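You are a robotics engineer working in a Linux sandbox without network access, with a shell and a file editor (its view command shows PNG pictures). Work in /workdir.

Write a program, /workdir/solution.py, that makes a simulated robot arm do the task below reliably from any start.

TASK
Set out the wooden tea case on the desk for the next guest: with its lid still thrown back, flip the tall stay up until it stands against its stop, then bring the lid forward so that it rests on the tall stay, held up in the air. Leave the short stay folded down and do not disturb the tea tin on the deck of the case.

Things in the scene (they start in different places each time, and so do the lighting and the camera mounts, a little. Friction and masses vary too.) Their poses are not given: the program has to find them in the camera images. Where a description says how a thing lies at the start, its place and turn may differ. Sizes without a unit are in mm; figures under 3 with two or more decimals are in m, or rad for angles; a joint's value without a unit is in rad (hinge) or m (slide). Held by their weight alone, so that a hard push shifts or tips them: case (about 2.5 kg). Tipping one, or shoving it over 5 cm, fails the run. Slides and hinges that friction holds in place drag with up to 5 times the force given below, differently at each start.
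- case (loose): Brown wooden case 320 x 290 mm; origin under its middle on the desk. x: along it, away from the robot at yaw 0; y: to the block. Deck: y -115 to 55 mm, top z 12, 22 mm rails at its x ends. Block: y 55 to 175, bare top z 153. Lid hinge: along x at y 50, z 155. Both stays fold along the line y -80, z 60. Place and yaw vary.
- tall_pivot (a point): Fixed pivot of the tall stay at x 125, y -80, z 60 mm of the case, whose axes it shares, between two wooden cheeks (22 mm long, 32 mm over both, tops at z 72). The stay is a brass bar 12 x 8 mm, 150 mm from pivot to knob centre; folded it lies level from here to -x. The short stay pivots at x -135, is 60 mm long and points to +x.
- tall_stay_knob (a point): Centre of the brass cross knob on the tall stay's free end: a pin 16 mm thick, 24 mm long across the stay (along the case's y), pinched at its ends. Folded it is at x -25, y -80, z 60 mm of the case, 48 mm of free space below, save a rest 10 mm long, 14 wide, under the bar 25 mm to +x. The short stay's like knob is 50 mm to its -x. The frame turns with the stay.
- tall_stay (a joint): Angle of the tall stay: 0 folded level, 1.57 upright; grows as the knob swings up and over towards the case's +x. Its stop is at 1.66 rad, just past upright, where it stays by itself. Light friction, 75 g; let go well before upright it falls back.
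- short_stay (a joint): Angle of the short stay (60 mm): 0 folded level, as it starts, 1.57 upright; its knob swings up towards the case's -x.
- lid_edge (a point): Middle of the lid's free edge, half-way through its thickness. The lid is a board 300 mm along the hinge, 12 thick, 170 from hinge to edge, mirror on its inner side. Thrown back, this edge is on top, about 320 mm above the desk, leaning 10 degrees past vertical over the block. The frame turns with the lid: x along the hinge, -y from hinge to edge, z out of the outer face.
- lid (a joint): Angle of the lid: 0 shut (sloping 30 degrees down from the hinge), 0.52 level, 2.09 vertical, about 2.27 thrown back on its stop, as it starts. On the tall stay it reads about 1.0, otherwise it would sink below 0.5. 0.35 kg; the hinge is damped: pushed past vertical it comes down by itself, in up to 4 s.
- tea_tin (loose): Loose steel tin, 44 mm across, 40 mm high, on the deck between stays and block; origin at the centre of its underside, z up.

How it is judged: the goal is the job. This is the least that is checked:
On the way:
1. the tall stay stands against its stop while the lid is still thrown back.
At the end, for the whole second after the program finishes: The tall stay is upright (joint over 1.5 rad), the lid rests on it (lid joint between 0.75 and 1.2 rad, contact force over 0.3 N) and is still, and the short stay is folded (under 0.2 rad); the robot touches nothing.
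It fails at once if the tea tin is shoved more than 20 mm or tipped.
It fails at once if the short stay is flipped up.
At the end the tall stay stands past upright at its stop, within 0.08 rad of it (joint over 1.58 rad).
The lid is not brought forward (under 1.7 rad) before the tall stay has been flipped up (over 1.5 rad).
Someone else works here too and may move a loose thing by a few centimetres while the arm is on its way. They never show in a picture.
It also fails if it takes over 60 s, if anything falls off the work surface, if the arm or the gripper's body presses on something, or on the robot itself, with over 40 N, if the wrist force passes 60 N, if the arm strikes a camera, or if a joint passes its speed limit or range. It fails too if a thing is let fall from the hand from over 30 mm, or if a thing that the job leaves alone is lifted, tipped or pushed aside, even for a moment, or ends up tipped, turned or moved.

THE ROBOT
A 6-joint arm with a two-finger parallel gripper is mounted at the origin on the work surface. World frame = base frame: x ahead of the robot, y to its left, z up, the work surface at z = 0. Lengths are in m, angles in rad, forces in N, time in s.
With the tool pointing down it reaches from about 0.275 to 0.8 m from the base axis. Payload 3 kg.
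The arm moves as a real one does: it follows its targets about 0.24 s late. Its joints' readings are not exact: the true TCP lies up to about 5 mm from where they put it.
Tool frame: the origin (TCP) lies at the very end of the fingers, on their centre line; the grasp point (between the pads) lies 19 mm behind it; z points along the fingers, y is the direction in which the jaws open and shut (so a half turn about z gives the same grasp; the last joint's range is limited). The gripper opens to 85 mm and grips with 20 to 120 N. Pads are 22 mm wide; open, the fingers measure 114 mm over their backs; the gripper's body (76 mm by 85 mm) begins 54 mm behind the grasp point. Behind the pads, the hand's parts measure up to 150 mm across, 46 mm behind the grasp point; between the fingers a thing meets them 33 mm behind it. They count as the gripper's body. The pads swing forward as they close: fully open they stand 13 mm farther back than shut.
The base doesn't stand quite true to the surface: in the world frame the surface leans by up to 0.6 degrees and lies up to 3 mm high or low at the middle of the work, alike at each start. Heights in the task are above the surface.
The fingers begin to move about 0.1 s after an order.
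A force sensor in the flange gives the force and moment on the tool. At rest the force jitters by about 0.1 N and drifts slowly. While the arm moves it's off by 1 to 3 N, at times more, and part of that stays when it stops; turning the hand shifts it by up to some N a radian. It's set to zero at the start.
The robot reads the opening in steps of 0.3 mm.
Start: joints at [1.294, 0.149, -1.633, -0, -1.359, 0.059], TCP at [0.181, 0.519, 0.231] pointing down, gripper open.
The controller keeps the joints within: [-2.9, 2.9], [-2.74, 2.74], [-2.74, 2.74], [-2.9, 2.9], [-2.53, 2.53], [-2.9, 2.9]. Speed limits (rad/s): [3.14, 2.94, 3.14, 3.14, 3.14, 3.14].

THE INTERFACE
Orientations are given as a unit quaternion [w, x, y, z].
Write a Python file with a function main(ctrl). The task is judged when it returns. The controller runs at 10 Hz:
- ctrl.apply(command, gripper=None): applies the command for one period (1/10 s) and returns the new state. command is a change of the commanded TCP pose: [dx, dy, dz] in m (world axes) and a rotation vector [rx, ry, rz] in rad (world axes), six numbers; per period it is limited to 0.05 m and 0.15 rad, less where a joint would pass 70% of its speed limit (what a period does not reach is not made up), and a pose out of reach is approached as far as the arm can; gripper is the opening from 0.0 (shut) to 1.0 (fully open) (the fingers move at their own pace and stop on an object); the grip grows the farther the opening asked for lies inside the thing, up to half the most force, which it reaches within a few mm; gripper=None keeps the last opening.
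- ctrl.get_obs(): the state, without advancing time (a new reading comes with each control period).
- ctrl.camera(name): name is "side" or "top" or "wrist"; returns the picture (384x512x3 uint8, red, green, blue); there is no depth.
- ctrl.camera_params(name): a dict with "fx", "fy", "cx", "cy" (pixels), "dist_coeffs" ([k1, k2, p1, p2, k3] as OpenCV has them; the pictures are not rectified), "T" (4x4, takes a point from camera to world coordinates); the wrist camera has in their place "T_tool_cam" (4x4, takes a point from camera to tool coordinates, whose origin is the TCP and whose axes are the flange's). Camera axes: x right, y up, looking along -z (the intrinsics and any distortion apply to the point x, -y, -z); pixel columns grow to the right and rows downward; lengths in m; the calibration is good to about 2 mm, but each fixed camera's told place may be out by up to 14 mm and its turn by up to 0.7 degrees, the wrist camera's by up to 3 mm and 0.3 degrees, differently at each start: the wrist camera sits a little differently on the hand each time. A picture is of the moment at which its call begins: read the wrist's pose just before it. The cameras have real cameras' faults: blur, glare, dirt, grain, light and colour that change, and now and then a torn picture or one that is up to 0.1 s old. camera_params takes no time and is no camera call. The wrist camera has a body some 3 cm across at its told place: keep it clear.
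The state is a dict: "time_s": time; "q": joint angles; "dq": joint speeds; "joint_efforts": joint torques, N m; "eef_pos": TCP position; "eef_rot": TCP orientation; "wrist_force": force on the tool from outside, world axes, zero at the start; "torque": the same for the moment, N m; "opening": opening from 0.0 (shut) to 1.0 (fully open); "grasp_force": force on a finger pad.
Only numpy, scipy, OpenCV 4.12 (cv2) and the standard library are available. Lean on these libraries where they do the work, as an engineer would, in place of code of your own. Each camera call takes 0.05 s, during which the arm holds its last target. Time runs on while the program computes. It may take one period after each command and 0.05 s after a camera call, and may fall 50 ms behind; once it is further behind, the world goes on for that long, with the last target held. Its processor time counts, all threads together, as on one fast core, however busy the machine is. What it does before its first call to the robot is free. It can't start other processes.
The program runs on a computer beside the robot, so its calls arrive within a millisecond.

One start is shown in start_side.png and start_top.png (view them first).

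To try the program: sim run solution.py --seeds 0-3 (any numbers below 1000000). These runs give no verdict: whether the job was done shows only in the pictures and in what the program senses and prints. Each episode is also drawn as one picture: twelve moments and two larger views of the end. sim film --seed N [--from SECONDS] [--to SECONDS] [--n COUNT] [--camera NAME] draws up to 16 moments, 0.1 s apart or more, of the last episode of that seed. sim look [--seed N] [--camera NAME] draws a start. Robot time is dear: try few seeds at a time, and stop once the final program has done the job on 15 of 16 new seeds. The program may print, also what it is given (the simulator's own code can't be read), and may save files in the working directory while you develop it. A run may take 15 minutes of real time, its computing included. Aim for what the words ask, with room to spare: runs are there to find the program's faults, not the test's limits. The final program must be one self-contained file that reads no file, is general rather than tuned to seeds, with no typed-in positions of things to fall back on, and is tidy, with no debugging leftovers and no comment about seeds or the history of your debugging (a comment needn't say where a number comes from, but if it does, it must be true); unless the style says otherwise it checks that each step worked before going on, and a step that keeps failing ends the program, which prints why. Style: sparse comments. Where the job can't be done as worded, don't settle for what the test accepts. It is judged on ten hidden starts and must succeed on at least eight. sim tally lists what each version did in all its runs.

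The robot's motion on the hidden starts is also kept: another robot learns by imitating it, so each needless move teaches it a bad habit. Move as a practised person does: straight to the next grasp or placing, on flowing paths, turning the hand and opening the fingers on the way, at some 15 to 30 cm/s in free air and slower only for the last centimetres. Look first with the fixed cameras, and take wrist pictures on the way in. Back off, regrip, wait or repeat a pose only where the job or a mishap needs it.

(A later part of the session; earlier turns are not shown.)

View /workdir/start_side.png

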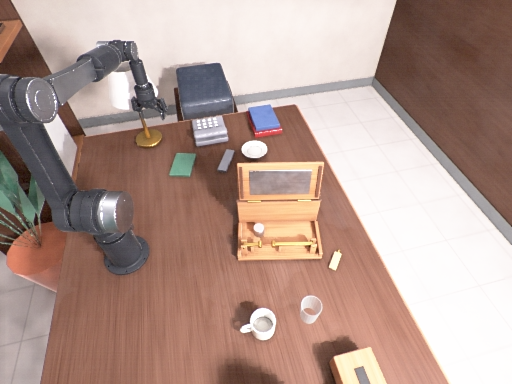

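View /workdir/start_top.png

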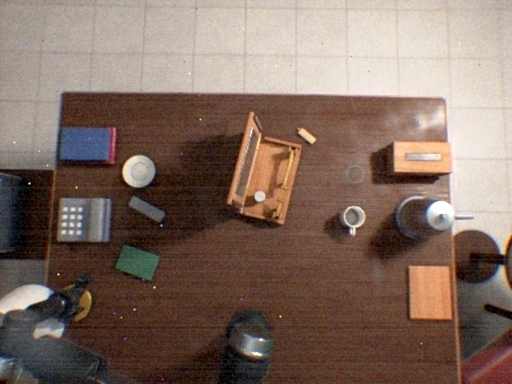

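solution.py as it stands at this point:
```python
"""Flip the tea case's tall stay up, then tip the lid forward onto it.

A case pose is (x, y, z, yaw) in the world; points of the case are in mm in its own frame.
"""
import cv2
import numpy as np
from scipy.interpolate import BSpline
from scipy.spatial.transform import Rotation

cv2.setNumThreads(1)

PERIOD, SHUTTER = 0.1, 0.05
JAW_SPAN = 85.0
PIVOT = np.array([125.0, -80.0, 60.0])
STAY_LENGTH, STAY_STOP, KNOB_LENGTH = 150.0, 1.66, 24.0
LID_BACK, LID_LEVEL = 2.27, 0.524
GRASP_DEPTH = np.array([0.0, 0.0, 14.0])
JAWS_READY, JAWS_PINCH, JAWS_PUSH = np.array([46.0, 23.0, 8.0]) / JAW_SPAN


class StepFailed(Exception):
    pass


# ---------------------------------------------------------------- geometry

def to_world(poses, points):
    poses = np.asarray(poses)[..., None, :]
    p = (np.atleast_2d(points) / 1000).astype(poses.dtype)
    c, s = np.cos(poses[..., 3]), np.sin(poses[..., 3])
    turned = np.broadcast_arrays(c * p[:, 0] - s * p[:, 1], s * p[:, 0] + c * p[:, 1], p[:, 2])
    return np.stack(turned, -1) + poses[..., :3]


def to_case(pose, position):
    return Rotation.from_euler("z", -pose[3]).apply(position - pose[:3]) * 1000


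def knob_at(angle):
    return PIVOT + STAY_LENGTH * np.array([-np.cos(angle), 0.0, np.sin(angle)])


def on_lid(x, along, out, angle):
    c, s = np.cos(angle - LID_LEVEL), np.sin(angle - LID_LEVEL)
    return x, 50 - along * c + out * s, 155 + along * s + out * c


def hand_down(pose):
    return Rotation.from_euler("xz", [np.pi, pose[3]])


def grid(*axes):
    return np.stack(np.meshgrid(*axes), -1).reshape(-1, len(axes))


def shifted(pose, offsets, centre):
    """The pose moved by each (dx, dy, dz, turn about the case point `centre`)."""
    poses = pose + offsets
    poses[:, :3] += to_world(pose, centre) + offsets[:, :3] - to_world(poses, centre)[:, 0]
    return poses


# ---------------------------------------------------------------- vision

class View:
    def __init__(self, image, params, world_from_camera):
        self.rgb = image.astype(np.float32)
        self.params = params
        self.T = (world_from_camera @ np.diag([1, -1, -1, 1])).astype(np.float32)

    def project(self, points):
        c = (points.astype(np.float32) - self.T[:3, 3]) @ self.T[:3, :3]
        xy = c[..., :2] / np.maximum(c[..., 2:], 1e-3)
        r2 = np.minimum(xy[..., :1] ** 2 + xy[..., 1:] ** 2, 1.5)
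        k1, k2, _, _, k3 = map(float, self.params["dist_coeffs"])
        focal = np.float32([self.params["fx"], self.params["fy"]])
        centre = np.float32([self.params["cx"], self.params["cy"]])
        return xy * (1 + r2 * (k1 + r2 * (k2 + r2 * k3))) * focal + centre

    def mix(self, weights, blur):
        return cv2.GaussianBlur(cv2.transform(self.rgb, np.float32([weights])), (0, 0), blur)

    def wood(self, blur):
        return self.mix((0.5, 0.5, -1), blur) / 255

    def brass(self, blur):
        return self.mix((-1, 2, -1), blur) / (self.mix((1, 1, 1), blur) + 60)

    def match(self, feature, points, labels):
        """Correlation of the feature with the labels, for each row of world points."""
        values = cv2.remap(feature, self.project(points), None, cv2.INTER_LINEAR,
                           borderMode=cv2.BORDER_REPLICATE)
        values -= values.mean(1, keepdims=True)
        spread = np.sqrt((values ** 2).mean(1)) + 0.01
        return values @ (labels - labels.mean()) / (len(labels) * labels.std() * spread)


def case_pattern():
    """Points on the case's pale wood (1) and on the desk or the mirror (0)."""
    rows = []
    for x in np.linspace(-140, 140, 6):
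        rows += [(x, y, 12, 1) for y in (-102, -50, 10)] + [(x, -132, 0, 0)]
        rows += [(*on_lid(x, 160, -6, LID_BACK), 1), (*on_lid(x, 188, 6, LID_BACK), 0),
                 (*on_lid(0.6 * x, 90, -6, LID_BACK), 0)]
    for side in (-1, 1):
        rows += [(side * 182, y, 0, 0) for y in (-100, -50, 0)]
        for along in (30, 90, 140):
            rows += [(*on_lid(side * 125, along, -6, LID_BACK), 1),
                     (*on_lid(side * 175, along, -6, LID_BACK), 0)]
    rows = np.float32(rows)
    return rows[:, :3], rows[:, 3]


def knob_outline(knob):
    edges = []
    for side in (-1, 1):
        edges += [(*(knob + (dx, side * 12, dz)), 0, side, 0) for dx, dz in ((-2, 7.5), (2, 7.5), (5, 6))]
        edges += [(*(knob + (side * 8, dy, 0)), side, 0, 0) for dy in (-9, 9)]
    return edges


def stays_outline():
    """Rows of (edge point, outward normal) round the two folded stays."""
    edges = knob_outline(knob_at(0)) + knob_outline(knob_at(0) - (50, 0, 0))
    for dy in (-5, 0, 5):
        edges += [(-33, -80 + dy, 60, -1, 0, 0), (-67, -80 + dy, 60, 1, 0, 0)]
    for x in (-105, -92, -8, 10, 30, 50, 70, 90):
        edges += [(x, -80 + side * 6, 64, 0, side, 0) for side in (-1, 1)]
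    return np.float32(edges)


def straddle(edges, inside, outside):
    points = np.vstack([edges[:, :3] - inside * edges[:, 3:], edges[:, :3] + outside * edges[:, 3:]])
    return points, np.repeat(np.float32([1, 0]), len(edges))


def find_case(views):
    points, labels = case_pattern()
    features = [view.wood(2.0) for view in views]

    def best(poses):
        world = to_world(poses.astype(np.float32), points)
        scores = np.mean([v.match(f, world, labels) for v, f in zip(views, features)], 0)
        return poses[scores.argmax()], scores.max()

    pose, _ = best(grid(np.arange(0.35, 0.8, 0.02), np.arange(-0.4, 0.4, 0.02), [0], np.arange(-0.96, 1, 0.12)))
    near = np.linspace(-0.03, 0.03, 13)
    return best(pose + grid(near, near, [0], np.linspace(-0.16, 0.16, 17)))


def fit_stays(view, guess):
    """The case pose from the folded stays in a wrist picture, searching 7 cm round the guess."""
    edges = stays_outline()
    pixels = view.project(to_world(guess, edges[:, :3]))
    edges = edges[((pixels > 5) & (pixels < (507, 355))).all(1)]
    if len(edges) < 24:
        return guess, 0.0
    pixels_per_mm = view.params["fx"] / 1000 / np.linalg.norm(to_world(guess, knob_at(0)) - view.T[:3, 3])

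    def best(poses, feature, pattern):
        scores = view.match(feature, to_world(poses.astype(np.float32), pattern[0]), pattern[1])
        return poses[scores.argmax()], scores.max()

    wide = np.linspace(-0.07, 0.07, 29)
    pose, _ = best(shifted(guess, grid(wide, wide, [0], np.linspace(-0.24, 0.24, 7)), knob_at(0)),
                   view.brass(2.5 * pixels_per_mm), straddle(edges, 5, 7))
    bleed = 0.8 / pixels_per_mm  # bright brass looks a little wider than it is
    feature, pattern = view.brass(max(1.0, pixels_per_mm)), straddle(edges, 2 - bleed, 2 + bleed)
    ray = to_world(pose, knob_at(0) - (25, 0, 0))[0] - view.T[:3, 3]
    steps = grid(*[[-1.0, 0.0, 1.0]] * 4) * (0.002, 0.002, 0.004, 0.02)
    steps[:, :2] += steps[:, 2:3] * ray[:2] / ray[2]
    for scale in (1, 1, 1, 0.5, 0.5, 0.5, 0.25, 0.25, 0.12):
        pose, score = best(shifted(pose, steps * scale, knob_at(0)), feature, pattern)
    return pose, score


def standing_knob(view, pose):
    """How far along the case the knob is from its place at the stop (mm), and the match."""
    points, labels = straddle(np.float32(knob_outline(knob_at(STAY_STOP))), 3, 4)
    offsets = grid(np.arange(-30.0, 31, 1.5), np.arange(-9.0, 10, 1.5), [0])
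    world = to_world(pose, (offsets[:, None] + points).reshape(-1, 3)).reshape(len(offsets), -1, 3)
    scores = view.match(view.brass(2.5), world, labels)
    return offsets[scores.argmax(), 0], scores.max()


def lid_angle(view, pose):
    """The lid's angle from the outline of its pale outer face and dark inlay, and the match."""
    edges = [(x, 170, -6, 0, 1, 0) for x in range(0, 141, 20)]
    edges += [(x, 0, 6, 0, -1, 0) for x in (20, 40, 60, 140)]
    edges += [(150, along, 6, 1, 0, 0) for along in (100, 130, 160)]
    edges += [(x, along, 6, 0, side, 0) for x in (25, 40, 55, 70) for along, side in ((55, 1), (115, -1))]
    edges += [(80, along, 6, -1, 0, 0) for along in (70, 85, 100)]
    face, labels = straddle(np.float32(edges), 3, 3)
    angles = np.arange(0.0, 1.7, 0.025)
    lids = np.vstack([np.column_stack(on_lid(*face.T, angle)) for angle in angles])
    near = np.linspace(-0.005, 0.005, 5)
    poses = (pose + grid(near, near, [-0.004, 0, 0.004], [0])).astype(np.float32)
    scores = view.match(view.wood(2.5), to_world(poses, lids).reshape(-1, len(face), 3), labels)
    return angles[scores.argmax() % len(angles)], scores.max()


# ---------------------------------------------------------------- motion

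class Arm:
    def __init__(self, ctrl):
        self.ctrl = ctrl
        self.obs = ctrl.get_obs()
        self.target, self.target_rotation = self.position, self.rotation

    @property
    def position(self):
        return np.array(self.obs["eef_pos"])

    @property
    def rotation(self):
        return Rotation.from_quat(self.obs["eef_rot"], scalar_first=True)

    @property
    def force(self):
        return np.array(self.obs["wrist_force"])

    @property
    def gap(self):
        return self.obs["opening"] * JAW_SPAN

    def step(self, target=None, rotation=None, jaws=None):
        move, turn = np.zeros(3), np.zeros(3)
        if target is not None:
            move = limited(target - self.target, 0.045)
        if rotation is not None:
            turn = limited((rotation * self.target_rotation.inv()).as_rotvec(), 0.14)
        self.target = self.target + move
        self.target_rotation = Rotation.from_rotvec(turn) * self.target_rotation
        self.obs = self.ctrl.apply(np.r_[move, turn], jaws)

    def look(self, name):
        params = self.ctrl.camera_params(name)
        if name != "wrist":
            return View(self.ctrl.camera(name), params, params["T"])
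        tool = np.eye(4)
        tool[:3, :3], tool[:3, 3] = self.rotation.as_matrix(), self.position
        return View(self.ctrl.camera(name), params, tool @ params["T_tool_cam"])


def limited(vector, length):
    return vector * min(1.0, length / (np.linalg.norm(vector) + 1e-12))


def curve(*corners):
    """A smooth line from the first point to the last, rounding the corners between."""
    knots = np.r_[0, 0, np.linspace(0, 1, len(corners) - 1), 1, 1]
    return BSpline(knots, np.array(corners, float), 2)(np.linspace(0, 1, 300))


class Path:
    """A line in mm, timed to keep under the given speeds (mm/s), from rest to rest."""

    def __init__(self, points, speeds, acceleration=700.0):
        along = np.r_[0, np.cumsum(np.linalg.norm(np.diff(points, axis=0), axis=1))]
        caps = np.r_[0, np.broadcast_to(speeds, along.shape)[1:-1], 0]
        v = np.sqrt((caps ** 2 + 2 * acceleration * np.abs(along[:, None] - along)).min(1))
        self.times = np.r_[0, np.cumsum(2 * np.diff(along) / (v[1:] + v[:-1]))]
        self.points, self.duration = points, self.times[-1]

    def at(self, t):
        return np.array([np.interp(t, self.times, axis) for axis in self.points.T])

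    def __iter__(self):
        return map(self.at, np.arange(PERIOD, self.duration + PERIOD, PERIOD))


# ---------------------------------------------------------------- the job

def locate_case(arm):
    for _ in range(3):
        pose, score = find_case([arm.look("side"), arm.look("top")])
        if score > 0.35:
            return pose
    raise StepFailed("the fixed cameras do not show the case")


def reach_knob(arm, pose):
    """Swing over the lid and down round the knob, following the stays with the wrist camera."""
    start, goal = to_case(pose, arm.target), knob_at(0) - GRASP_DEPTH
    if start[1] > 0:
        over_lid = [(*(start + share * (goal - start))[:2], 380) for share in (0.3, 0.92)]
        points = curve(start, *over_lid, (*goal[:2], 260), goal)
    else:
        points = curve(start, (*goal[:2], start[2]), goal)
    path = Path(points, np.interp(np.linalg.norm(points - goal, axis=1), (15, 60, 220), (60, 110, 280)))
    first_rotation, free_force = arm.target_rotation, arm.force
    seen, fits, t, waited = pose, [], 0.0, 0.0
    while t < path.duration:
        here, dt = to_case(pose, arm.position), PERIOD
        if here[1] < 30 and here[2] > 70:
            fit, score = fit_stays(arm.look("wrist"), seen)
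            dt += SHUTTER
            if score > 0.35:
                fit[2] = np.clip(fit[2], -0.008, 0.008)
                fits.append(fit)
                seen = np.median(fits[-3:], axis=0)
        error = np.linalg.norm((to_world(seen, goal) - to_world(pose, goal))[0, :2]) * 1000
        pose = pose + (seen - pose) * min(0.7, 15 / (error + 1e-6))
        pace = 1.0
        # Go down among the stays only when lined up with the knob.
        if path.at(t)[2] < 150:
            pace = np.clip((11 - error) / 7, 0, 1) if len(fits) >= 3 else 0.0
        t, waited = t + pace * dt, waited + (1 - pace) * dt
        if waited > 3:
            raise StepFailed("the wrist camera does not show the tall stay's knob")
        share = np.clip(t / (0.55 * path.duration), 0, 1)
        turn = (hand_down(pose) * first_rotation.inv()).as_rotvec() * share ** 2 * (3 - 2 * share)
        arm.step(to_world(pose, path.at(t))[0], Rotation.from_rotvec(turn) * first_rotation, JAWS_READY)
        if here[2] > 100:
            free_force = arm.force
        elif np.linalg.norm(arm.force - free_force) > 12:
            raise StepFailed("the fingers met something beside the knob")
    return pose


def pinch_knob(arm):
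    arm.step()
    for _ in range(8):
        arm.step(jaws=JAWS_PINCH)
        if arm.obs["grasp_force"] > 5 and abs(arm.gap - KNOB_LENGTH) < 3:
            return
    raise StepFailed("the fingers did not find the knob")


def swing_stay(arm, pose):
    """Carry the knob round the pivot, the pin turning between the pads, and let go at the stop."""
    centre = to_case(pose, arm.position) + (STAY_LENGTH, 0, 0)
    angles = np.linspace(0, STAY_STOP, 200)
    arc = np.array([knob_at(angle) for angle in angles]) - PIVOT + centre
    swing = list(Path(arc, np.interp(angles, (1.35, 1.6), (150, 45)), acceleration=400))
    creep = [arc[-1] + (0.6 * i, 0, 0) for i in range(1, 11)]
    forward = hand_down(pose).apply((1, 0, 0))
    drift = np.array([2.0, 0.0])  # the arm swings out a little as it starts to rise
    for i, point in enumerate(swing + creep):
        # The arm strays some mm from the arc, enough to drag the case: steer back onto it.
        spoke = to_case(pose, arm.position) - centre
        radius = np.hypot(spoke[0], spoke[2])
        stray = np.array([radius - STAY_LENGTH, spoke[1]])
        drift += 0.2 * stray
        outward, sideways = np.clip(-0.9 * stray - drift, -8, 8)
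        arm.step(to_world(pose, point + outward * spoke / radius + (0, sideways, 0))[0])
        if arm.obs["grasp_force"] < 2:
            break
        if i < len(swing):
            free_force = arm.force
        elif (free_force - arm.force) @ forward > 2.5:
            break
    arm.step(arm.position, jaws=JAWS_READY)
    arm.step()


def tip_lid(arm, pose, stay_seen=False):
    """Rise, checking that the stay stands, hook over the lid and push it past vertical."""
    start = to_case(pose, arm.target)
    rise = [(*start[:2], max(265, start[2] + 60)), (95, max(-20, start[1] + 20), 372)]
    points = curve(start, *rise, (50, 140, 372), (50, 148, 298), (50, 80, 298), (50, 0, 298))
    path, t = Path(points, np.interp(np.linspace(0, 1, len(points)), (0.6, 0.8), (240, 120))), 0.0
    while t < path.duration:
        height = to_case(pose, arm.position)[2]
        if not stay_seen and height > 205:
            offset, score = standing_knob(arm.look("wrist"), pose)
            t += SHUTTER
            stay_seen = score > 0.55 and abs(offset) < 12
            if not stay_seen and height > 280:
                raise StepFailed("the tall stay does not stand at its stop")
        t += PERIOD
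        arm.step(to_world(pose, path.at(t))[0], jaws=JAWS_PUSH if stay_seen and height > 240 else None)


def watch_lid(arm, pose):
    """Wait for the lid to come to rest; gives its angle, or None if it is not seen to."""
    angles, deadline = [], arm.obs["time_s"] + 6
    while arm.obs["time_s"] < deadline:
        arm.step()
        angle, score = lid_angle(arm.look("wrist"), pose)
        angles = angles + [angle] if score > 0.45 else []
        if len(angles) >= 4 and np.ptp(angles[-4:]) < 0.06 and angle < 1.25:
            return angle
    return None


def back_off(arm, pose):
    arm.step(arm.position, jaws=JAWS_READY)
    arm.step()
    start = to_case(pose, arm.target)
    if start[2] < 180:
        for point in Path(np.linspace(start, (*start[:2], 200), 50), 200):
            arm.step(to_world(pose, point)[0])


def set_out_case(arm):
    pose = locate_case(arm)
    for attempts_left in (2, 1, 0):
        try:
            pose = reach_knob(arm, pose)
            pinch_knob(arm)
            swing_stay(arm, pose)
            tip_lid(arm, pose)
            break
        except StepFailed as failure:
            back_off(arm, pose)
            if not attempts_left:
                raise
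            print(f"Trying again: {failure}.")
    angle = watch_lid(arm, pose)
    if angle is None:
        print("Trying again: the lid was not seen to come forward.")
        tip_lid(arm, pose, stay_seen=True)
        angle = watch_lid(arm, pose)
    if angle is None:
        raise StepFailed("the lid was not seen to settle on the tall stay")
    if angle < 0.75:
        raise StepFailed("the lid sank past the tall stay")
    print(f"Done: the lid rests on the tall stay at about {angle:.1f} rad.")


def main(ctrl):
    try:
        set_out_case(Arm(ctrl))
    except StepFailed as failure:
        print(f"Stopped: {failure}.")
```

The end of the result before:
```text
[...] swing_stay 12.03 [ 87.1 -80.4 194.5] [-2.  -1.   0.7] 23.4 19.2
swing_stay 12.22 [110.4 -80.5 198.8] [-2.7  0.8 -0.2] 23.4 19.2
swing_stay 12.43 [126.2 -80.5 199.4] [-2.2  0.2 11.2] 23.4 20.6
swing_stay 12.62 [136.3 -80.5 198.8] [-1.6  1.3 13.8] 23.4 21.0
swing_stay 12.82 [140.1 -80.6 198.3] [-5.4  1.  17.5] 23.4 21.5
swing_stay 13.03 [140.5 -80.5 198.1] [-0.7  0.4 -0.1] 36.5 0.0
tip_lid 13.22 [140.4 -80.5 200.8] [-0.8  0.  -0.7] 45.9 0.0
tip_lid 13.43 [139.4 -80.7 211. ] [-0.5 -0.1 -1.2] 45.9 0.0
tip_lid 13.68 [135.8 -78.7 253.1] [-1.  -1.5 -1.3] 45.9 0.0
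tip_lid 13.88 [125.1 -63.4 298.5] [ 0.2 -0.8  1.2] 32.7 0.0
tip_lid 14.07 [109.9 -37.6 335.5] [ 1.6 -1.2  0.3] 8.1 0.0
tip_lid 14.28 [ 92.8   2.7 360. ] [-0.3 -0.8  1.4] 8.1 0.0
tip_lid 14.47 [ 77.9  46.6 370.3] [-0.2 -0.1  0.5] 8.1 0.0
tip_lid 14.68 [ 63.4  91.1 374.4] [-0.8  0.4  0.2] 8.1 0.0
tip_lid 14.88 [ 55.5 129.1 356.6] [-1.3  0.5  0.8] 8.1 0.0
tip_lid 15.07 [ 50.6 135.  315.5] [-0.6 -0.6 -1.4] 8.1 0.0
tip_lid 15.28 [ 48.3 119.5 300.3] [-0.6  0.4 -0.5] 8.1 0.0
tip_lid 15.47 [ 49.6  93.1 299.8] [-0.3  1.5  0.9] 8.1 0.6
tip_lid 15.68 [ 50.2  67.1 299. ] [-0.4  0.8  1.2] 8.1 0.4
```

```bash
cd /workdir; cp solution.py old.py; python3 - <<'E'
s=open('solution.py').read()
a=s.index("    face, labels = straddle(np.float32(edges), 3, 3)");b=s.index("\n\n# ---------------------------------------------------------------- motion")
s=s[:a]+'''    edges = np.float32(edges)

    def best(poses, angles, feature, margin):
        face, labels = straddle(edges, margin, margin)
        lids = np.vstack([np.column_stack(on_lid(*face.T, angle)) for angle in angles])
        world = to_world(poses.astype(np.float32), lids).reshape(-1, len(face), 3)
        scores = view.match(feature, world, labels)
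        i, j = divmod(scores.argmax(), len(angles))
        return poses[i], angles[j], scores.max()

    near = np.linspace(-0.012, 0.012, 7)
    pose, angle, _ = best(pose + grid(near, near, [0], [0]), np.arange(0, 1.7, 0.05), view.wood(5.0), 6)
    feature, steps = view.wood(2.5), grid(*[[-1.0, 0.0, 1.0]] * 4) * (0.0015, 0.0015, 0.002, 0.01)
    for scale in (1, 1, 1, 0.5):
        angles = angle + scale * np.linspace(-0.08, 0.08, 5)
        pose, angle, score = best(shifted(pose, steps * scale, (80, 0, 0)), angles, feature, 3)
    return angle, score
'''+s[b:]
s=s.replace("np.ptp(angles[-4:]) < 0.06","np.ptp(angles[-4:]) < 0.1")
open('solution.py','w').write(s)
E
cat > t6.py <<'E'
import solution as N, old as O, pickle,glob,time,numpy as np
np.set_printoptions(precision=2,suppress=True,linewidth=170)
rng=np.random.default_rng(1)
for f in sorted(glob.glob('data/s_*')):
    pose,D,S,L=pickle.load(open(f,'rb'))
    W=[N.View(*d[2:]) for d in D if d[0]=='wrist']; v=W[-1]
    P=pose+rng.uniform(-1,1,(20,4))*[.008,.008,.005,.02]
    o=np.array([O.lid_angle(v,p) for p in P]);t=time.process_time();n=np.array([N.lid_angle(v,p) for p in P]);t=(time.process_time()-t)/20
    print(f,'old',o.min(0),o.max(0)[0].round(2),'new',n.min(0),n.max(0)[0].round(2),'%.3f'%t,np.array([N.lid_angle(w,pose)[0] for w in W[-6:]]),np.array([N.lid_angle(w,pose)[1] for w in W[-7:-4]]))
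E
OMP_NUM_THREADS=1 python3 t6.py
```

```text
data/s_1389.pkl old [0.93 0.38] 1.12 new [1.02 0.64] 1.05 0.012 [1.35 1.18 1.03 1.03 1.05 1.03] [0.32 0.47 0.6 ]
data/s_17276.pkl old [1.03 0.54] 1.2 new [1.05 0.79] 1.08 0.013 [1.43 1.23 1.05 1.05 1.07 1.05] [0.32 0.47 0.77]
data/s_24169.pkl old [0.95 0.43] 1.12 new [1.06 0.56] 1.11 0.012 [1.33 1.18 1.09 1.09 1.07 1.07] [0.26 0.53 0.58]
data/s_35363.pkl old [0.98 0.6 ] 1.1 new [1.07 0.72] 1.09 0.012 [1.48 1.29 1.07 1.07 1.07 1.07] [0.3  0.35 0.66]
data/s_45406.pkl old [0.95 0.48] 1.12 new [1.05 0.63] 1.09 0.013 [1.39 1.21 1.07 1.07 1.07 1.07] [0.45 0.43 0.65]
data/s_65480.pkl old [0.95 0.35] 1.15 new [1.03 0.56] 1.12 0.014 [1.36 1.29 1.11 1.06 1.04 1.04] [0.36 0.21 0.62]
data/s_67831.pkl old [0.9  0.28] 1.08 new [1.02 0.74] 1.05 0.013 [0.   0.23 1.04 1.04 1.02 1.04] [0.41 0.38 0.41]
data/s_91185.pkl old [0.88 0.41] 1.15 new [0.92 0.62] 1.02 0.014 [0.25 1.23 0.99 1.01 1.01 1.01] [0.33 0.37 0.63]
data/s_9337.pkl old [0.98 0.38] 1.12 new [1.03 0.62] 1.06 0.013 [1.32 1.17 1.04 1.04 1.04 1.04] [0.31 0.54 0.59]
data/s_94487.pkl old [0.95 0.39] 1.12 new [1.09 0.76] 1.11 0.013 [1.35 1.18 1.08 1.08 1.08 1.1 ] [0.33 0.53 0.75]
data/s_98675.pkl old [0.93 0.55] 1.1 new [1.03 0.75] 1.05 0.014 [1.37 1.12 1.06 1.04 1.06 1.04] [0.32 0.6  0.76]
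```

```bash
cd /workdir; sed -i 's/angles + \[angle\] if score > 0.45/angles + [angle] if score > 0.48/' solution.py; cat solution.py; sim run solution.py --seeds 100-107
```

```text
"""Flip the tea case's tall stay up, then tip the lid forward onto it.

A case pose is (x, y, z, yaw) in the world; points of the case are in mm in its own frame.
"""
import cv2
import numpy as np
from scipy.interpolate import BSpline
from scipy.spatial.transform import Rotation

cv2.setNumThreads(1)

PERIOD, SHUTTER = 0.1, 0.05
JAW_SPAN = 85.0
PIVOT = np.array([125.0, -80.0, 60.0])
STAY_LENGTH, STAY_STOP, KNOB_LENGTH = 150.0, 1.66, 24.0
LID_BACK, LID_LEVEL = 2.27, 0.524
GRASP_DEPTH = np.array([0.0, 0.0, 14.0])
JAWS_READY, JAWS_PINCH, JAWS_PUSH = np.array([46.0, 23.0, 8.0]) / JAW_SPAN


class StepFailed(Exception):
    pass


# ---------------------------------------------------------------- geometry

def to_world(poses, points):
    poses = np.asarray(poses)[..., None, :]
    p = (np.atleast_2d(points) / 1000).astype(poses.dtype)
    c, s = np.cos(poses[..., 3]), np.sin(poses[..., 3])
    turned = np.broadcast_arrays(c * p[:, 0] - s * p[:, 1], s * p[:, 0] + c * p[:, 1], p[:, 2])
    return np.stack(turned, -1) + poses[..., :3]


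def to_case(pose, position):
    return Rotation.from_euler("z", -pose[3]).apply(position - pose[:3]) * 1000


def knob_at(angle):
    return PIVOT + STAY_LENGTH * np.array([-np.cos(angle), 0.0, np.sin(angle)])


def on_lid(x, along, out, angle):
    c, s = np.cos(angle - LID_LEVEL), np.sin(angle - LID_LEVEL)
    return x, 50 - along * c + out * s, 155 + along * s + out * c


def hand_down(pose):
    return Rotation.from_euler("xz", [np.pi, pose[3]])


def grid(*axes):
    return np.stack(np.meshgrid(*axes), -1).reshape(-1, len(axes))


def shifted(pose, offsets, centre):
    """The pose moved by each (dx, dy, dz, turn about the case point `centre`)."""
    poses = pose + offsets
    poses[:, :3] += to_world(pose, centre) + offsets[:, :3] - to_world(poses, centre)[:, 0]
    return poses


# ---------------------------------------------------------------- vision

class View:
    def __init__(self, image, params, world_from_camera):
        self.rgb = image.astype(np.float32)
        self.params = params
        self.T = (world_from_camera @ np.diag([1, -1, -1, 1])).astype(np.float32)

    def project(self, points):
        c = (points.astype(np.float32) - self.T[:3, 3]) @ self.T[:3, :3]
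        xy = c[..., :2] / np.maximum(c[..., 2:], 1e-3)
        r2 = np.minimum(xy[..., :1] ** 2 + xy[..., 1:] ** 2, 1.5)
        k1, k2, _, _, k3 = map(float, self.params["dist_coeffs"])
        focal = np.float32([self.params["fx"], self.params["fy"]])
        centre = np.float32([self.params["cx"], self.params["cy"]])
        return xy * (1 + r2 * (k1 + r2 * (k2 + r2 * k3))) * focal + centre

    def mix(self, weights, blur):
        return cv2.GaussianBlur(cv2.transform(self.rgb, np.float32([weights])), (0, 0), blur)

    def wood(self, blur):
        return self.mix((0.5, 0.5, -1), blur) / 255

    def brass(self, blur):
        return self.mix((-1, 2, -1), blur) / (self.mix((1, 1, 1), blur) + 60)

    def match(self, feature, points, labels):
        """Correlation of the feature with the labels, for each row of world points."""
        values = cv2.remap(feature, self.project(points), None, cv2.INTER_LINEAR,
                           borderMode=cv2.BORDER_REPLICATE)
        values -= values.mean(1, keepdims=True)
        spread = np.sqrt((values ** 2).mean(1)) + 0.01
        return values @ (labels - labels.mean()) / (len(labels) * labels.std() * spread)


def case_pattern():
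    """Points on the case's pale wood (1) and on the desk or the mirror (0)."""
    rows = []
    for x in np.linspace(-140, 140, 6):
        rows += [(x, y, 12, 1) for y in (-102, -50, 10)] + [(x, -132, 0, 0)]
        rows += [(*on_lid(x, 160, -6, LID_BACK), 1), (*on_lid(x, 188, 6, LID_BACK), 0),
                 (*on_lid(0.6 * x, 90, -6, LID_BACK), 0)]
    for side in (-1, 1):
        rows += [(side * 182, y, 0, 0) for y in (-100, -50, 0)]
        for along in (30, 90, 140):
            rows += [(*on_lid(side * 125, along, -6, LID_BACK), 1),
                     (*on_lid(side * 175, along, -6, LID_BACK), 0)]
    rows = np.float32(rows)
    return rows[:, :3], rows[:, 3]


def knob_outline(knob):
    edges = []
    for side in (-1, 1):
        edges += [(*(knob + (dx, side * 12, dz)), 0, side, 0) for dx, dz in ((-2, 7.5), (2, 7.5), (5, 6))]
        edges += [(*(knob + (side * 8, dy, 0)), side, 0, 0) for dy in (-9, 9)]
    return edges


def stays_outline():
    """Rows of (edge point, outward normal) round the two folded stays."""
    edges = knob_outline(knob_at(0)) + knob_outline(knob_at(0) - (50, 0, 0))
    for dy in (-5, 0, 5):
        edges += [(-33, -80 + dy, 60, -1, 0, 0), (-67, -80 + dy, 60, 1, 0, 0)]
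    for x in (-105, -92, -8, 10, 30, 50, 70, 90):
        edges += [(x, -80 + side * 6, 64, 0, side, 0) for side in (-1, 1)]
    return np.float32(edges)


def straddle(edges, inside, outside):
    points = np.vstack([edges[:, :3] - inside * edges[:, 3:], edges[:, :3] + outside * edges[:, 3:]])
    return points, np.repeat(np.float32([1, 0]), len(edges))


def find_case(views):
    points, labels = case_pattern()
    features = [view.wood(2.0) for view in views]

    def best(poses):
        world = to_world(poses.astype(np.float32), points)
        scores = np.mean([v.match(f, world, labels) for v, f in zip(views, features)], 0)
        return poses[scores.argmax()], scores.max()

    pose, _ = best(grid(np.arange(0.35, 0.8, 0.02), np.arange(-0.4, 0.4, 0.02), [0], np.arange(-0.96, 1, 0.12)))
    near = np.linspace(-0.03, 0.03, 13)
    return best(pose + grid(near, near, [0], np.linspace(-0.16, 0.16, 17)))


def fit_stays(view, guess):
    """The case pose from the folded stays in a wrist picture, searching 7 cm round the guess."""
    edges = stays_outline()
    pixels = view.project(to_world(guess, edges[:, :3]))
    edges = edges[((pixels > 5) & (pixels < (507, 355))).all(1)]
    if len(edges) < 24:
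        return guess, 0.0
    pixels_per_mm = view.params["fx"] / 1000 / np.linalg.norm(to_world(guess, knob_at(0)) - view.T[:3, 3])

    def best(poses, feature, pattern):
        scores = view.match(feature, to_world(poses.astype(np.float32), pattern[0]), pattern[1])
        return poses[scores.argmax()], scores.max()

    wide = np.linspace(-0.07, 0.07, 29)
    pose, _ = best(shifted(guess, grid(wide, wide, [0], np.linspace(-0.24, 0.24, 7)), knob_at(0)),
                   view.brass(2.5 * pixels_per_mm), straddle(edges, 5, 7))
    bleed = 0.8 / pixels_per_mm  # bright brass looks a little wider than it is
    feature, pattern = view.brass(max(1.0, pixels_per_mm)), straddle(edges, 2 - bleed, 2 + bleed)
    ray = to_world(pose, knob_at(0) - (25, 0, 0))[0] - view.T[:3, 3]
    steps = grid(*[[-1.0, 0.0, 1.0]] * 4) * (0.002, 0.002, 0.004, 0.02)
    steps[:, :2] += steps[:, 2:3] * ray[:2] / ray[2]
    for scale in (1, 1, 1, 0.5, 0.5, 0.5, 0.25, 0.25, 0.12):
        pose, score = best(shifted(pose, steps * scale, knob_at(0)), feature, pattern)
    return pose, score


def standing_knob(view, pose):
    """How far along the case the knob is from its place at the stop (mm), and the match."""
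    points, labels = straddle(np.float32(knob_outline(knob_at(STAY_STOP))), 3, 4)
    offsets = grid(np.arange(-30.0, 31, 1.5), np.arange(-9.0, 10, 1.5), [0])
    world = to_world(pose, (offsets[:, None] + points).reshape(-1, 3)).reshape(len(offsets), -1, 3)
    scores = view.match(view.brass(2.5), world, labels)
    return offsets[scores.argmax(), 0], scores.max()


def lid_angle(view, pose):
    """The lid's angle from the outline of its pale outer face and dark inlay, and the match."""
    edges = [(x, 170, -6, 0, 1, 0) for x in range(0, 141, 20)]
    edges += [(x, 0, 6, 0, -1, 0) for x in (20, 40, 60, 140)]
    edges += [(150, along, 6, 1, 0, 0) for along in (100, 130, 160)]
    edges += [(x, along, 6, 0, side, 0) for x in (25, 40, 55, 70) for along, side in ((55, 1), (115, -1))]
    edges += [(80, along, 6, -1, 0, 0) for along in (70, 85, 100)]
    edges = np.float32(edges)

    def best(poses, angles, feature, margin):
        face, labels = straddle(edges, margin, margin)
        lids = np.vstack([np.column_stack(on_lid(*face.T, angle)) for angle in angles])
        world = to_world(poses.astype(np.float32), lids).reshape(-1, len(face), 3)
        scores = view.match(feature, world, labels)
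        i, j = divmod(scores.argmax(), len(angles))
        return poses[i], angles[j], scores.max()

    near = np.linspace(-0.012, 0.012, 7)
    pose, angle, _ = best(pose + grid(near, near, [0], [0]), np.arange(0, 1.7, 0.05), view.wood(5.0), 6)
    feature, steps = view.wood(2.5), grid(*[[-1.0, 0.0, 1.0]] * 4) * (0.0015, 0.0015, 0.002, 0.01)
    for scale in (1, 1, 1, 0.5):
        angles = angle + scale * np.linspace(-0.08, 0.08, 5)
        pose, angle, score = best(shifted(pose, steps * scale, (80, 0, 0)), angles, feature, 3)
    return angle, score


# ---------------------------------------------------------------- motion

class Arm:
    def __init__(self, ctrl):
        self.ctrl = ctrl
        self.obs = ctrl.get_obs()
        self.target, self.target_rotation = self.position, self.rotation

    @property
    def position(self):
        return np.array(self.obs["eef_pos"])

    @property
    def rotation(self):
        return Rotation.from_quat(self.obs["eef_rot"], scalar_first=True)

    @property
    def force(self):
        return np.array(self.obs["wrist_force"])

    @property
    def gap(self):
        return self.obs["opening"] * JAW_SPAN

    def step(self, target=None, rotation=None, jaws=None):
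        move, turn = np.zeros(3), np.zeros(3)
        if target is not None:
            move = limited(target - self.target, 0.045)
        if rotation is not None:
            turn = limited((rotation * self.target_rotation.inv()).as_rotvec(), 0.14)
        self.target = self.target + move
        self.target_rotation = Rotation.from_rotvec(turn) * self.target_rotation
        self.obs = self.ctrl.apply(np.r_[move, turn], jaws)

    def look(self, name):
        params = self.ctrl.camera_params(name)
        if name != "wrist":
            return View(self.ctrl.camera(name), params, params["T"])
        tool = np.eye(4)
        tool[:3, :3], tool[:3, 3] = self.rotation.as_matrix(), self.position
        return View(self.ctrl.camera(name), params, tool @ params["T_tool_cam"])


def limited(vector, length):
    return vector * min(1.0, length / (np.linalg.norm(vector) + 1e-12))


def curve(*corners):
    """A smooth line from the first point to the last, rounding the corners between."""
    knots = np.r_[0, 0, np.linspace(0, 1, len(corners) - 1), 1, 1]
    return BSpline(knots, np.array(corners, float), 2)(np.linspace(0, 1, 300))


class Path:
    """A line in mm, timed to keep under the given speeds (mm/s), from rest to rest."""

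    def __init__(self, points, speeds, acceleration=700.0):
        along = np.r_[0, np.cumsum(np.linalg.norm(np.diff(points, axis=0), axis=1))]
        caps = np.r_[0, np.broadcast_to(speeds, along.shape)[1:-1], 0]
        v = np.sqrt((caps ** 2 + 2 * acceleration * np.abs(along[:, None] - along)).min(1))
        self.times = np.r_[0, np.cumsum(2 * np.diff(along) / (v[1:] + v[:-1]))]
        self.points, self.duration = points, self.times[-1]

    def at(self, t):
        return np.array([np.interp(t, self.times, axis) for axis in self.points.T])

    def __iter__(self):
        return map(self.at, np.arange(PERIOD, self.duration + PERIOD, PERIOD))


# ---------------------------------------------------------------- the job

def locate_case(arm):
    for _ in range(3):
        pose, score = find_case([arm.look("side"), arm.look("top")])
        if score > 0.35:
            return pose
    raise StepFailed("the fixed cameras do not show the case")


def reach_knob(arm, pose):
    """Swing over the lid and down round the knob, following the stays with the wrist camera."""
    start, goal = to_case(pose, arm.target), knob_at(0) - GRASP_DEPTH
    if start[1] > 0:
        over_lid = [(*(start + share * (goal - start))[:2], 380) for share in (0.3, 0.92)]
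        points = curve(start, *over_lid, (*goal[:2], 260), goal)
    else:
        points = curve(start, (*goal[:2], start[2]), goal)
    path = Path(points, np.interp(np.linalg.norm(points - goal, axis=1), (15, 60, 220), (60, 110, 280)))
    first_rotation, free_force = arm.target_rotation, arm.force
    seen, fits, t, waited = pose, [], 0.0, 0.0
    while t < path.duration:
        here, dt = to_case(pose, arm.position), PERIOD
        if here[1] < 30 and here[2] > 70:
            fit, score = fit_stays(arm.look("wrist"), seen)
            dt += SHUTTER
            if score > 0.35:
                fit[2] = np.clip(fit[2], -0.008, 0.008)
                fits.append(fit)
                seen = np.median(fits[-3:], axis=0)
        error = np.linalg.norm((to_world(seen, goal) - to_world(pose, goal))[0, :2]) * 1000
        pose = pose + (seen - pose) * min(0.7, 15 / (error + 1e-6))
        pace = 1.0
        # Go down among the stays only when lined up with the knob.
        if path.at(t)[2] < 150:
            pace = np.clip((11 - error) / 7, 0, 1) if len(fits) >= 3 else 0.0
        t, waited = t + pace * dt, waited + (1 - pace) * dt
        if waited > 3:
            raise StepFailed("the wrist camera does not show the tall stay's knob")
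        share = np.clip(t / (0.55 * path.duration), 0, 1)
        turn = (hand_down(pose) * first_rotation.inv()).as_rotvec() * share ** 2 * (3 - 2 * share)
        arm.step(to_world(pose, path.at(t))[0], Rotation.from_rotvec(turn) * first_rotation, JAWS_READY)
        if here[2] > 100:
            free_force = arm.force
        elif np.linalg.norm(arm.force - free_force) > 12:
            raise StepFailed("the fingers met something beside the knob")
    return pose


def pinch_knob(arm):
    arm.step()
    for _ in range(8):
        arm.step(jaws=JAWS_PINCH)
        if arm.obs["grasp_force"] > 5 and abs(arm.gap - KNOB_LENGTH) < 3:
            return
    raise StepFailed("the fingers did not find the knob")


def swing_stay(arm, pose):
    """Carry the knob round the pivot, the pin turning between the pads, and let go at the stop."""
    centre = to_case(pose, arm.position) + (STAY_LENGTH, 0, 0)
    angles = np.linspace(0, STAY_STOP, 200)
    arc = np.array([knob_at(angle) for angle in angles]) - PIVOT + centre
    swing = list(Path(arc, np.interp(angles, (1.35, 1.6), (150, 45)), acceleration=400))
    creep = [arc[-1] + (0.6 * i, 0, 0) for i in range(1, 11)]
    forward = hand_down(pose).apply((1, 0, 0))
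    drift = np.array([2.0, 0.0])  # the arm swings out a little as it starts to rise
    for i, point in enumerate(swing + creep):
        # The arm strays some mm from the arc, enough to drag the case: steer back onto it.
        spoke = to_case(pose, arm.position) - centre
        radius = np.hypot(spoke[0], spoke[2])
        stray = np.array([radius - STAY_LENGTH, spoke[1]])
        drift += 0.2 * stray
        outward, sideways = np.clip(-0.9 * stray - drift, -8, 8)
        arm.step(to_world(pose, point + outward * spoke / radius + (0, sideways, 0))[0])
        if arm.obs["grasp_force"] < 2:
            break
        if i < len(swing):
            free_force = arm.force
        elif (free_force - arm.force) @ forward > 2.5:
            break
    arm.step(arm.position, jaws=JAWS_READY)
    arm.step()


def tip_lid(arm, pose, stay_seen=False):
    """Rise, checking that the stay stands, hook over the lid and push it past vertical."""
    start = to_case(pose, arm.target)
    rise = [(*start[:2], max(265, start[2] + 60)), (95, max(-20, start[1] + 20), 372)]
    points = curve(start, *rise, (50, 140, 372), (50, 148, 298), (50, 80, 298), (50, 0, 298))
    path, t = Path(points, np.interp(np.linspace(0, 1, len(points)), (0.6, 0.8), (240, 120))), 0.0
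    while t < path.duration:
        height = to_case(pose, arm.position)[2]
        if not stay_seen and height > 205:
            offset, score = standing_knob(arm.look("wrist"), pose)
            t += SHUTTER
            stay_seen = score > 0.55 and abs(offset) < 12
            if not stay_seen and height > 280:
                raise StepFailed("the tall stay does not stand at its stop")
        t += PERIOD
        arm.step(to_world(pose, path.at(t))[0], jaws=JAWS_PUSH if stay_seen and height > 240 else None)


def watch_lid(arm, pose):
    """Wait for the lid to come to rest; gives its angle, or None if it is not seen to."""
    angles, deadline = [], arm.obs["time_s"] + 6
    while arm.obs["time_s"] < deadline:
        arm.step()
        angle, score = lid_angle(arm.look("wrist"), pose)
        angles = angles + [angle] if score > 0.48 else []
        if len(angles) >= 4 and np.ptp(angles[-4:]) < 0.1 and angle < 1.25:
            return angle
    return None


def back_off(arm, pose):
    arm.step(arm.position, jaws=JAWS_READY)
    arm.step()
    start = to_case(pose, arm.target)
    if start[2] < 180:
        for point in Path(np.linspace(start, (*start[:2], 200), 50), 200):
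            arm.step(to_world(pose, point)[0])


def set_out_case(arm):
    pose = locate_case(arm)
    for attempts_left in (2, 1, 0):
        try:
            pose = reach_knob(arm, pose)
            pinch_knob(arm)
            swing_stay(arm, pose)
            tip_lid(arm, pose)
            break
        except StepFailed as failure:
            back_off(arm, pose)
            if not attempts_left:
                raise
            print(f"Trying again: {failure}.")
    angle = watch_lid(arm, pose)
    if angle is None:
        print("Trying again: the lid was not seen to come forward.")
        tip_lid(arm, pose, stay_seen=True)
        angle = watch_lid(arm, pose)
    if angle is None:
        raise StepFailed("the lid was not seen to settle on the tall stay")
    if angle < 0.75:
        raise StepFailed("the lid sank past the tall stay")
    print(f"Done: the lid rests on the tall stay at about {angle:.1f} rad.")


def main(ctrl):
    try:
        set_out_case(Arm(ctrl))
    except StepFailed as failure:
        print(f"Stopped: {failure}.")
seed 100: ran (13.87 s, 0.12 s of it while the program computed)
  peaks (forces smoothed over 0.04 s; joint_speed as a share of its limit): {'wrist_N': 15.74, 'joint_speed': 0.22}
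  printed:
    Done: the lid rests on the tall stay at about 1.1 rad.
seed 101: ran (13.24 s, 0.14 s of it while the program computed)
  peaks (forces smoothed over 0.04 s; joint_speed as a share of its limit): {'wrist_N': 14.5, 'joint_speed': 0.2}
  printed:
    Done: the lid rests on the tall stay at about 1.1 rad.
seed 102: ran (13.33 s, 0.13 s of it while the program computed)
  peaks (forces smoothed over 0.04 s; joint_speed as a share of its limit): {'wrist_N': 18.73, 'joint_speed': 0.21}
  printed:
    Done: the lid rests on the tall stay at about 1.1 rad.
seed 103: ran (13.88 s, 0.13 s of it while the program computed)
  peaks (forces smoothed over 0.04 s; joint_speed as a share of its limit): {'wrist_N': 14.31, 'joint_speed': 0.24}
  printed:
    Done: the lid rests on the tall stay at about 1.0 rad.
seed 104: ran (13.12 s, 0.07 s of it while the program computed)
  peaks (forces smoothed over 0.04 s; joint_speed as a share of its limit): {'wrist_N': 19.88, 'joint_speed': 0.2}
  printed:
    Done: the lid rests on the tall stay at about 1.1 rad.
seed 105: ran (13.29 s, 0.09 s of it while the program computed)
  peaks (forces smoothed over 0.04 s; joint_speed as a share of its limit): {'wrist_N': 17.68, 'joint_speed': 0.19}
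  printed:
    Done: the lid rests on the tall stay at about 1.0 rad.
seed 106: ran (14.02 s, 0.07 s of it while the program computed)
  peaks (forces smoothed over 0.04 s; joint_speed as a share of its limit): {'wrist_N': 15.34, 'joint_speed': 0.21}
  printed:
    Done: the lid rests on the tall stay at about 1.1 rad.
seed 107: ran (13.69 s, 0.09 s of it while the program computed)
  peaks (forces smoothed over 0.04 s; joint_speed as a share of its limit): {'wrist_N': 17.31, 'joint_speed': 0.21}
  printed:
    Done: the lid rests on the tall stay at about 1.0 rad.
seed 100 drawn, picture: /workdir/pics/film_30_100.png
seed 101 drawn, picture: /workdir/pics/film_30_101.png
seed 102 drawn, picture: /workdir/pics/film_30_102.png
seed 103 drawn, picture: /workdir/pics/film_30_103.png
seed 104 drawn, picture: /workdir/pics/film_30_104.png
seed 105 drawn, picture: /workdir/pics/film_30_105.png
seed 106 drawn, picture: /workdir/pics/film_30_106.png
seed 107 drawn, picture: /workdir/pics/film_30_107.png
8 run
```

```bash
cd /workdir; sim run solution.py --seeds 108-115 | grep -v drawn; python3 - <<'E'
import cv2,glob,numpy as np
T=[]
for s in range(100,116):
    im=cv2.imread(glob.glob(f'pics/film_*_{s}.png')[-1])
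    a=im[50:180,100:220];b=im[500:630,1000:1120]
    t=cv2.resize(np.hstack([a,b]),None,fx=2.1,fy=2.1,interpolation=cv2.INTER_CUBIC);cv2.putText(t,str(s),(5,265),0,.7,(0,255,255),2);T.append(t)
cv2.imwrite('m.png',np.vstack([np.hstack(T[i:i+4]) for i in range(0,16,4)]))
E
sim tally solution.py
```

View /workdir/m.png

```text
seed 108: ran (13.77 s, 0.12 s of it while the program computed)
  peaks (forces smoothed over 0.04 s; joint_speed as a share of its limit): {'wrist_N': 15.58, 'joint_speed': 0.21}
  printed:
    Done: the lid rests on the tall stay at about 1.1 rad.
seed 109: ran (13.37 s, 0.12 s of it while the program computed)
  peaks (forces smoothed over 0.04 s; joint_speed as a share of its limit): {'wrist_N': 15.67, 'joint_speed': 0.21}
  printed:
    Done: the lid rests on the tall stay at about 1.0 rad.
seed 110: ran (13.42 s, 0.12 s of it while the program computed)
  peaks (forces smoothed over 0.04 s; joint_speed as a share of its limit): {'wrist_N': 15.64, 'joint_speed': 0.21}
  printed:
    Done: the lid rests on the tall stay at about 1.1 rad.
seed 111: ran (14.02 s, 0.12 s of it while the program computed)
  peaks (forces smoothed over 0.04 s; joint_speed as a share of its limit): {'wrist_N': 16.23, 'joint_speed': 0.2}
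  printed:
    Done: the lid rests on the tall stay at about 1.0 rad.
seed 112: ran (13.52 s, 0.07 s of it while the program computed)
  peaks (forces smoothed over 0.04 s; joint_speed as a share of its limit): {'wrist_N': 16.7, 'joint_speed': 0.21}
  printed:
    Done: the lid rests on the tall stay at about 1.1 rad.
seed 113: ran (13.55 s, 0.1 s of it while the program computed)
  peaks (forces smoothed over 0.04 s; joint_speed as a share of its limit): {'wrist_N': 15.34, 'joint_speed': 0.21}
  printed:
    Done: the lid rests on the tall stay at about 1.1 rad.
seed 114: ran (13.84 s, 0.09 s of it while the program computed)
  peaks (forces smoothed over 0.04 s; joint_speed as a share of its limit): {'wrist_N': 18.91, 'joint_speed': 0.23}
  printed:
    Done: the lid rests on the tall stay at about 1.0 rad.
seed 115: ran (13.58 s, 0.08 s of it while the program computed)
  peaks (forces smoothed over 0.04 s; joint_speed as a share of its limit): {'wrist_N': 16.48, 'joint_speed': 0.2}
  printed:
    Done: the lid rests on the tall stay at about 1.0 rad.
8 run
version 1, probe.py: 2 runs, on seeds 1-2; peak wrist force 0 N, highest fall 0 mm, largest shift of a thing to be left alone 0 mm
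version 2, p2.py: 4 runs, on seeds 4-6,10; peak wrist force 2 N, highest fall 0 mm, largest shift of a thing to be left alone 0 mm
version 3, dev.py: 1 runs, on seeds 1; peak wrist force 12 N, highest fall 0 mm, largest shift of a thing to be left alone 2 mm
version 4, dev.py: 4 runs, on seeds 2-5; peak wrist force 17 N, highest fall 0 mm, largest shift of a thing to be left alone 5 mm
version 5, dev.py: 2 runs, on seeds 3-4; peak wrist force 16 N, highest fall 0 mm, largest shift of a thing to be left alone 2 mm
version 6, dev.py: 6 runs, on seeds 6-11; peak wrist force 20 N, highest fall 0 mm, largest shift of a thing to be left alone 3 mm
version 7, dev.py: 1 runs, on seeds 12; peak wrist force 18 N, highest fall 0 mm, largest shift of a thing to be left alone 2 mm
version 8, dev.py: 1 runs, on seeds 12; peak wrist force 19 N, highest fall 0 mm, largest shift of a thing to be left alone 1 mm
version 9, dev.py: 1 runs, on seeds 12; peak wrist force 18 N, highest fall 0 mm, largest shift of a thing to be left alone 2 mm
version 10, solution.py as it stands: 16 runs, on seeds 100-115; peak wrist force 20 N, highest fall 0 mm, largest shift of a thing to be left alone 5 mm
```

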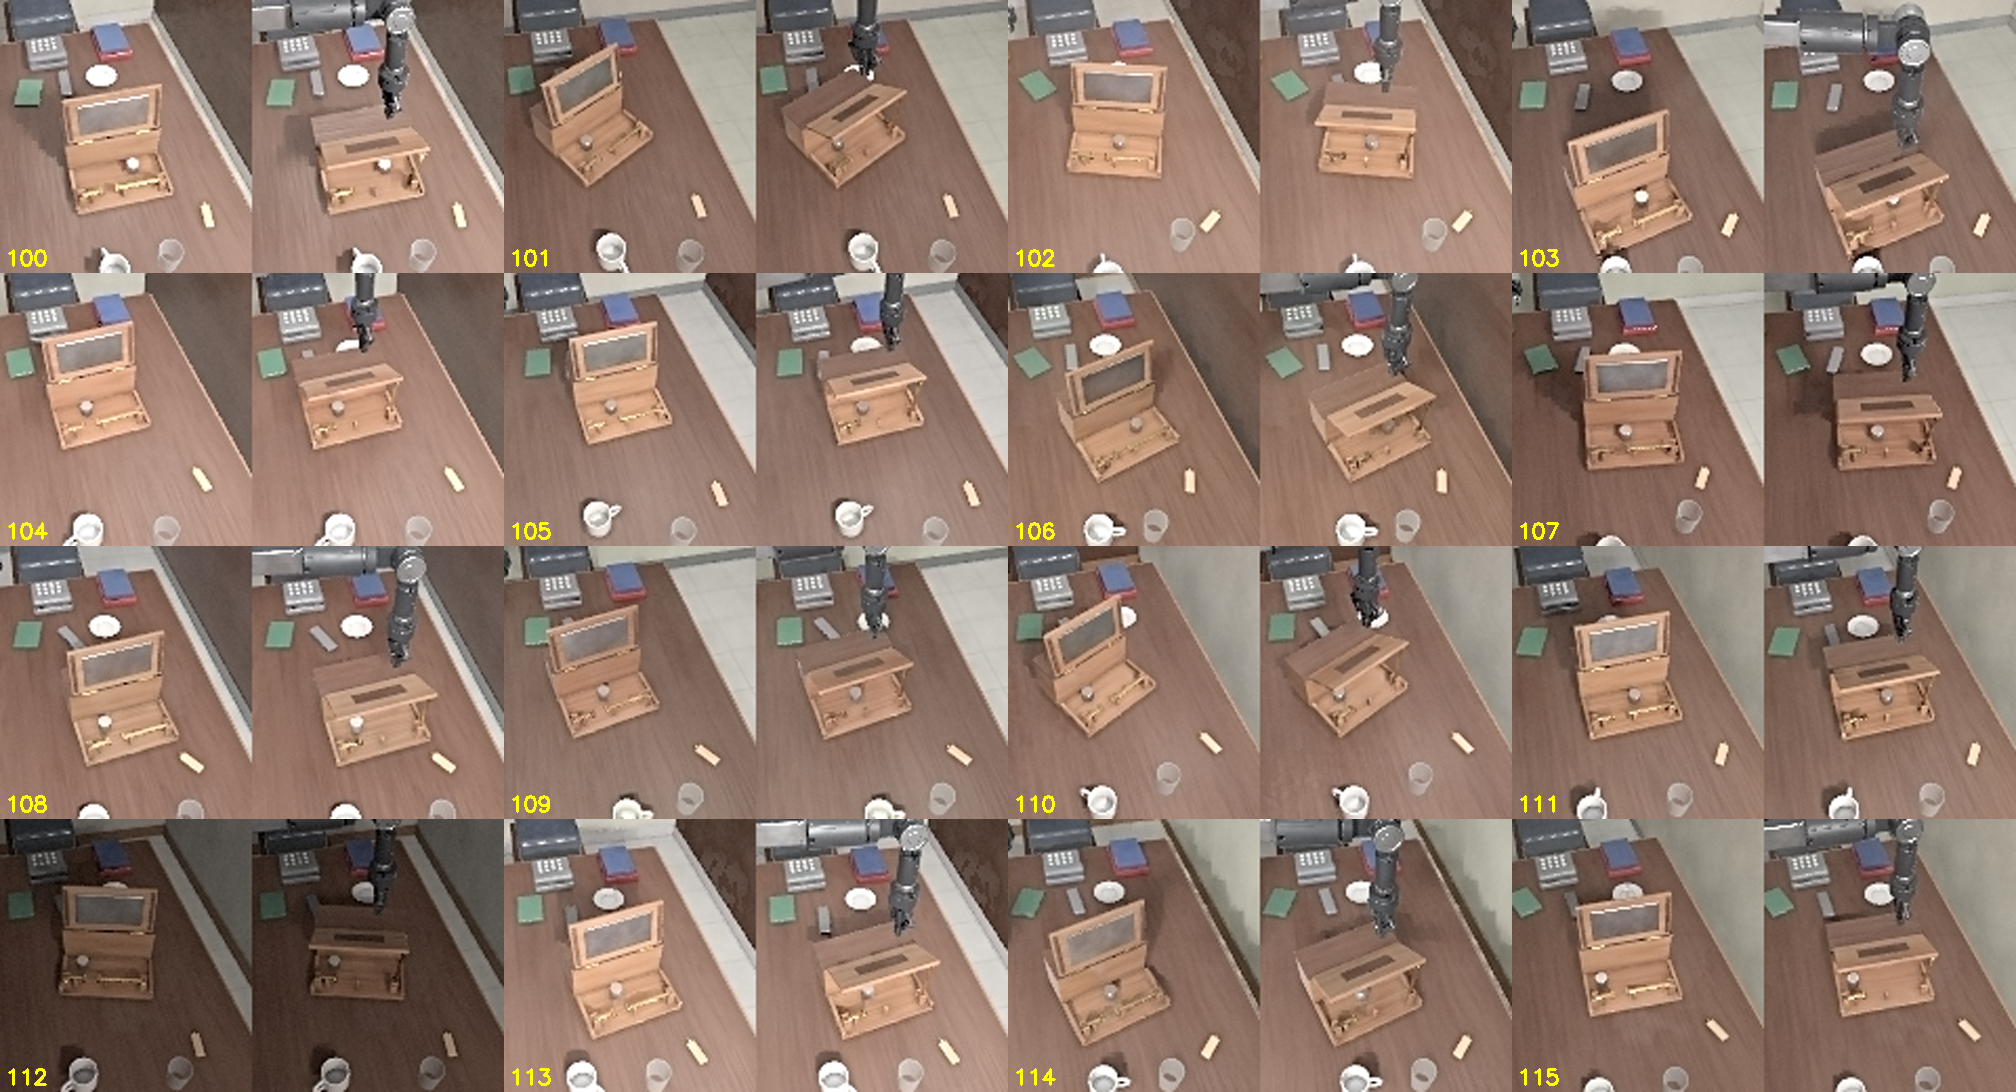

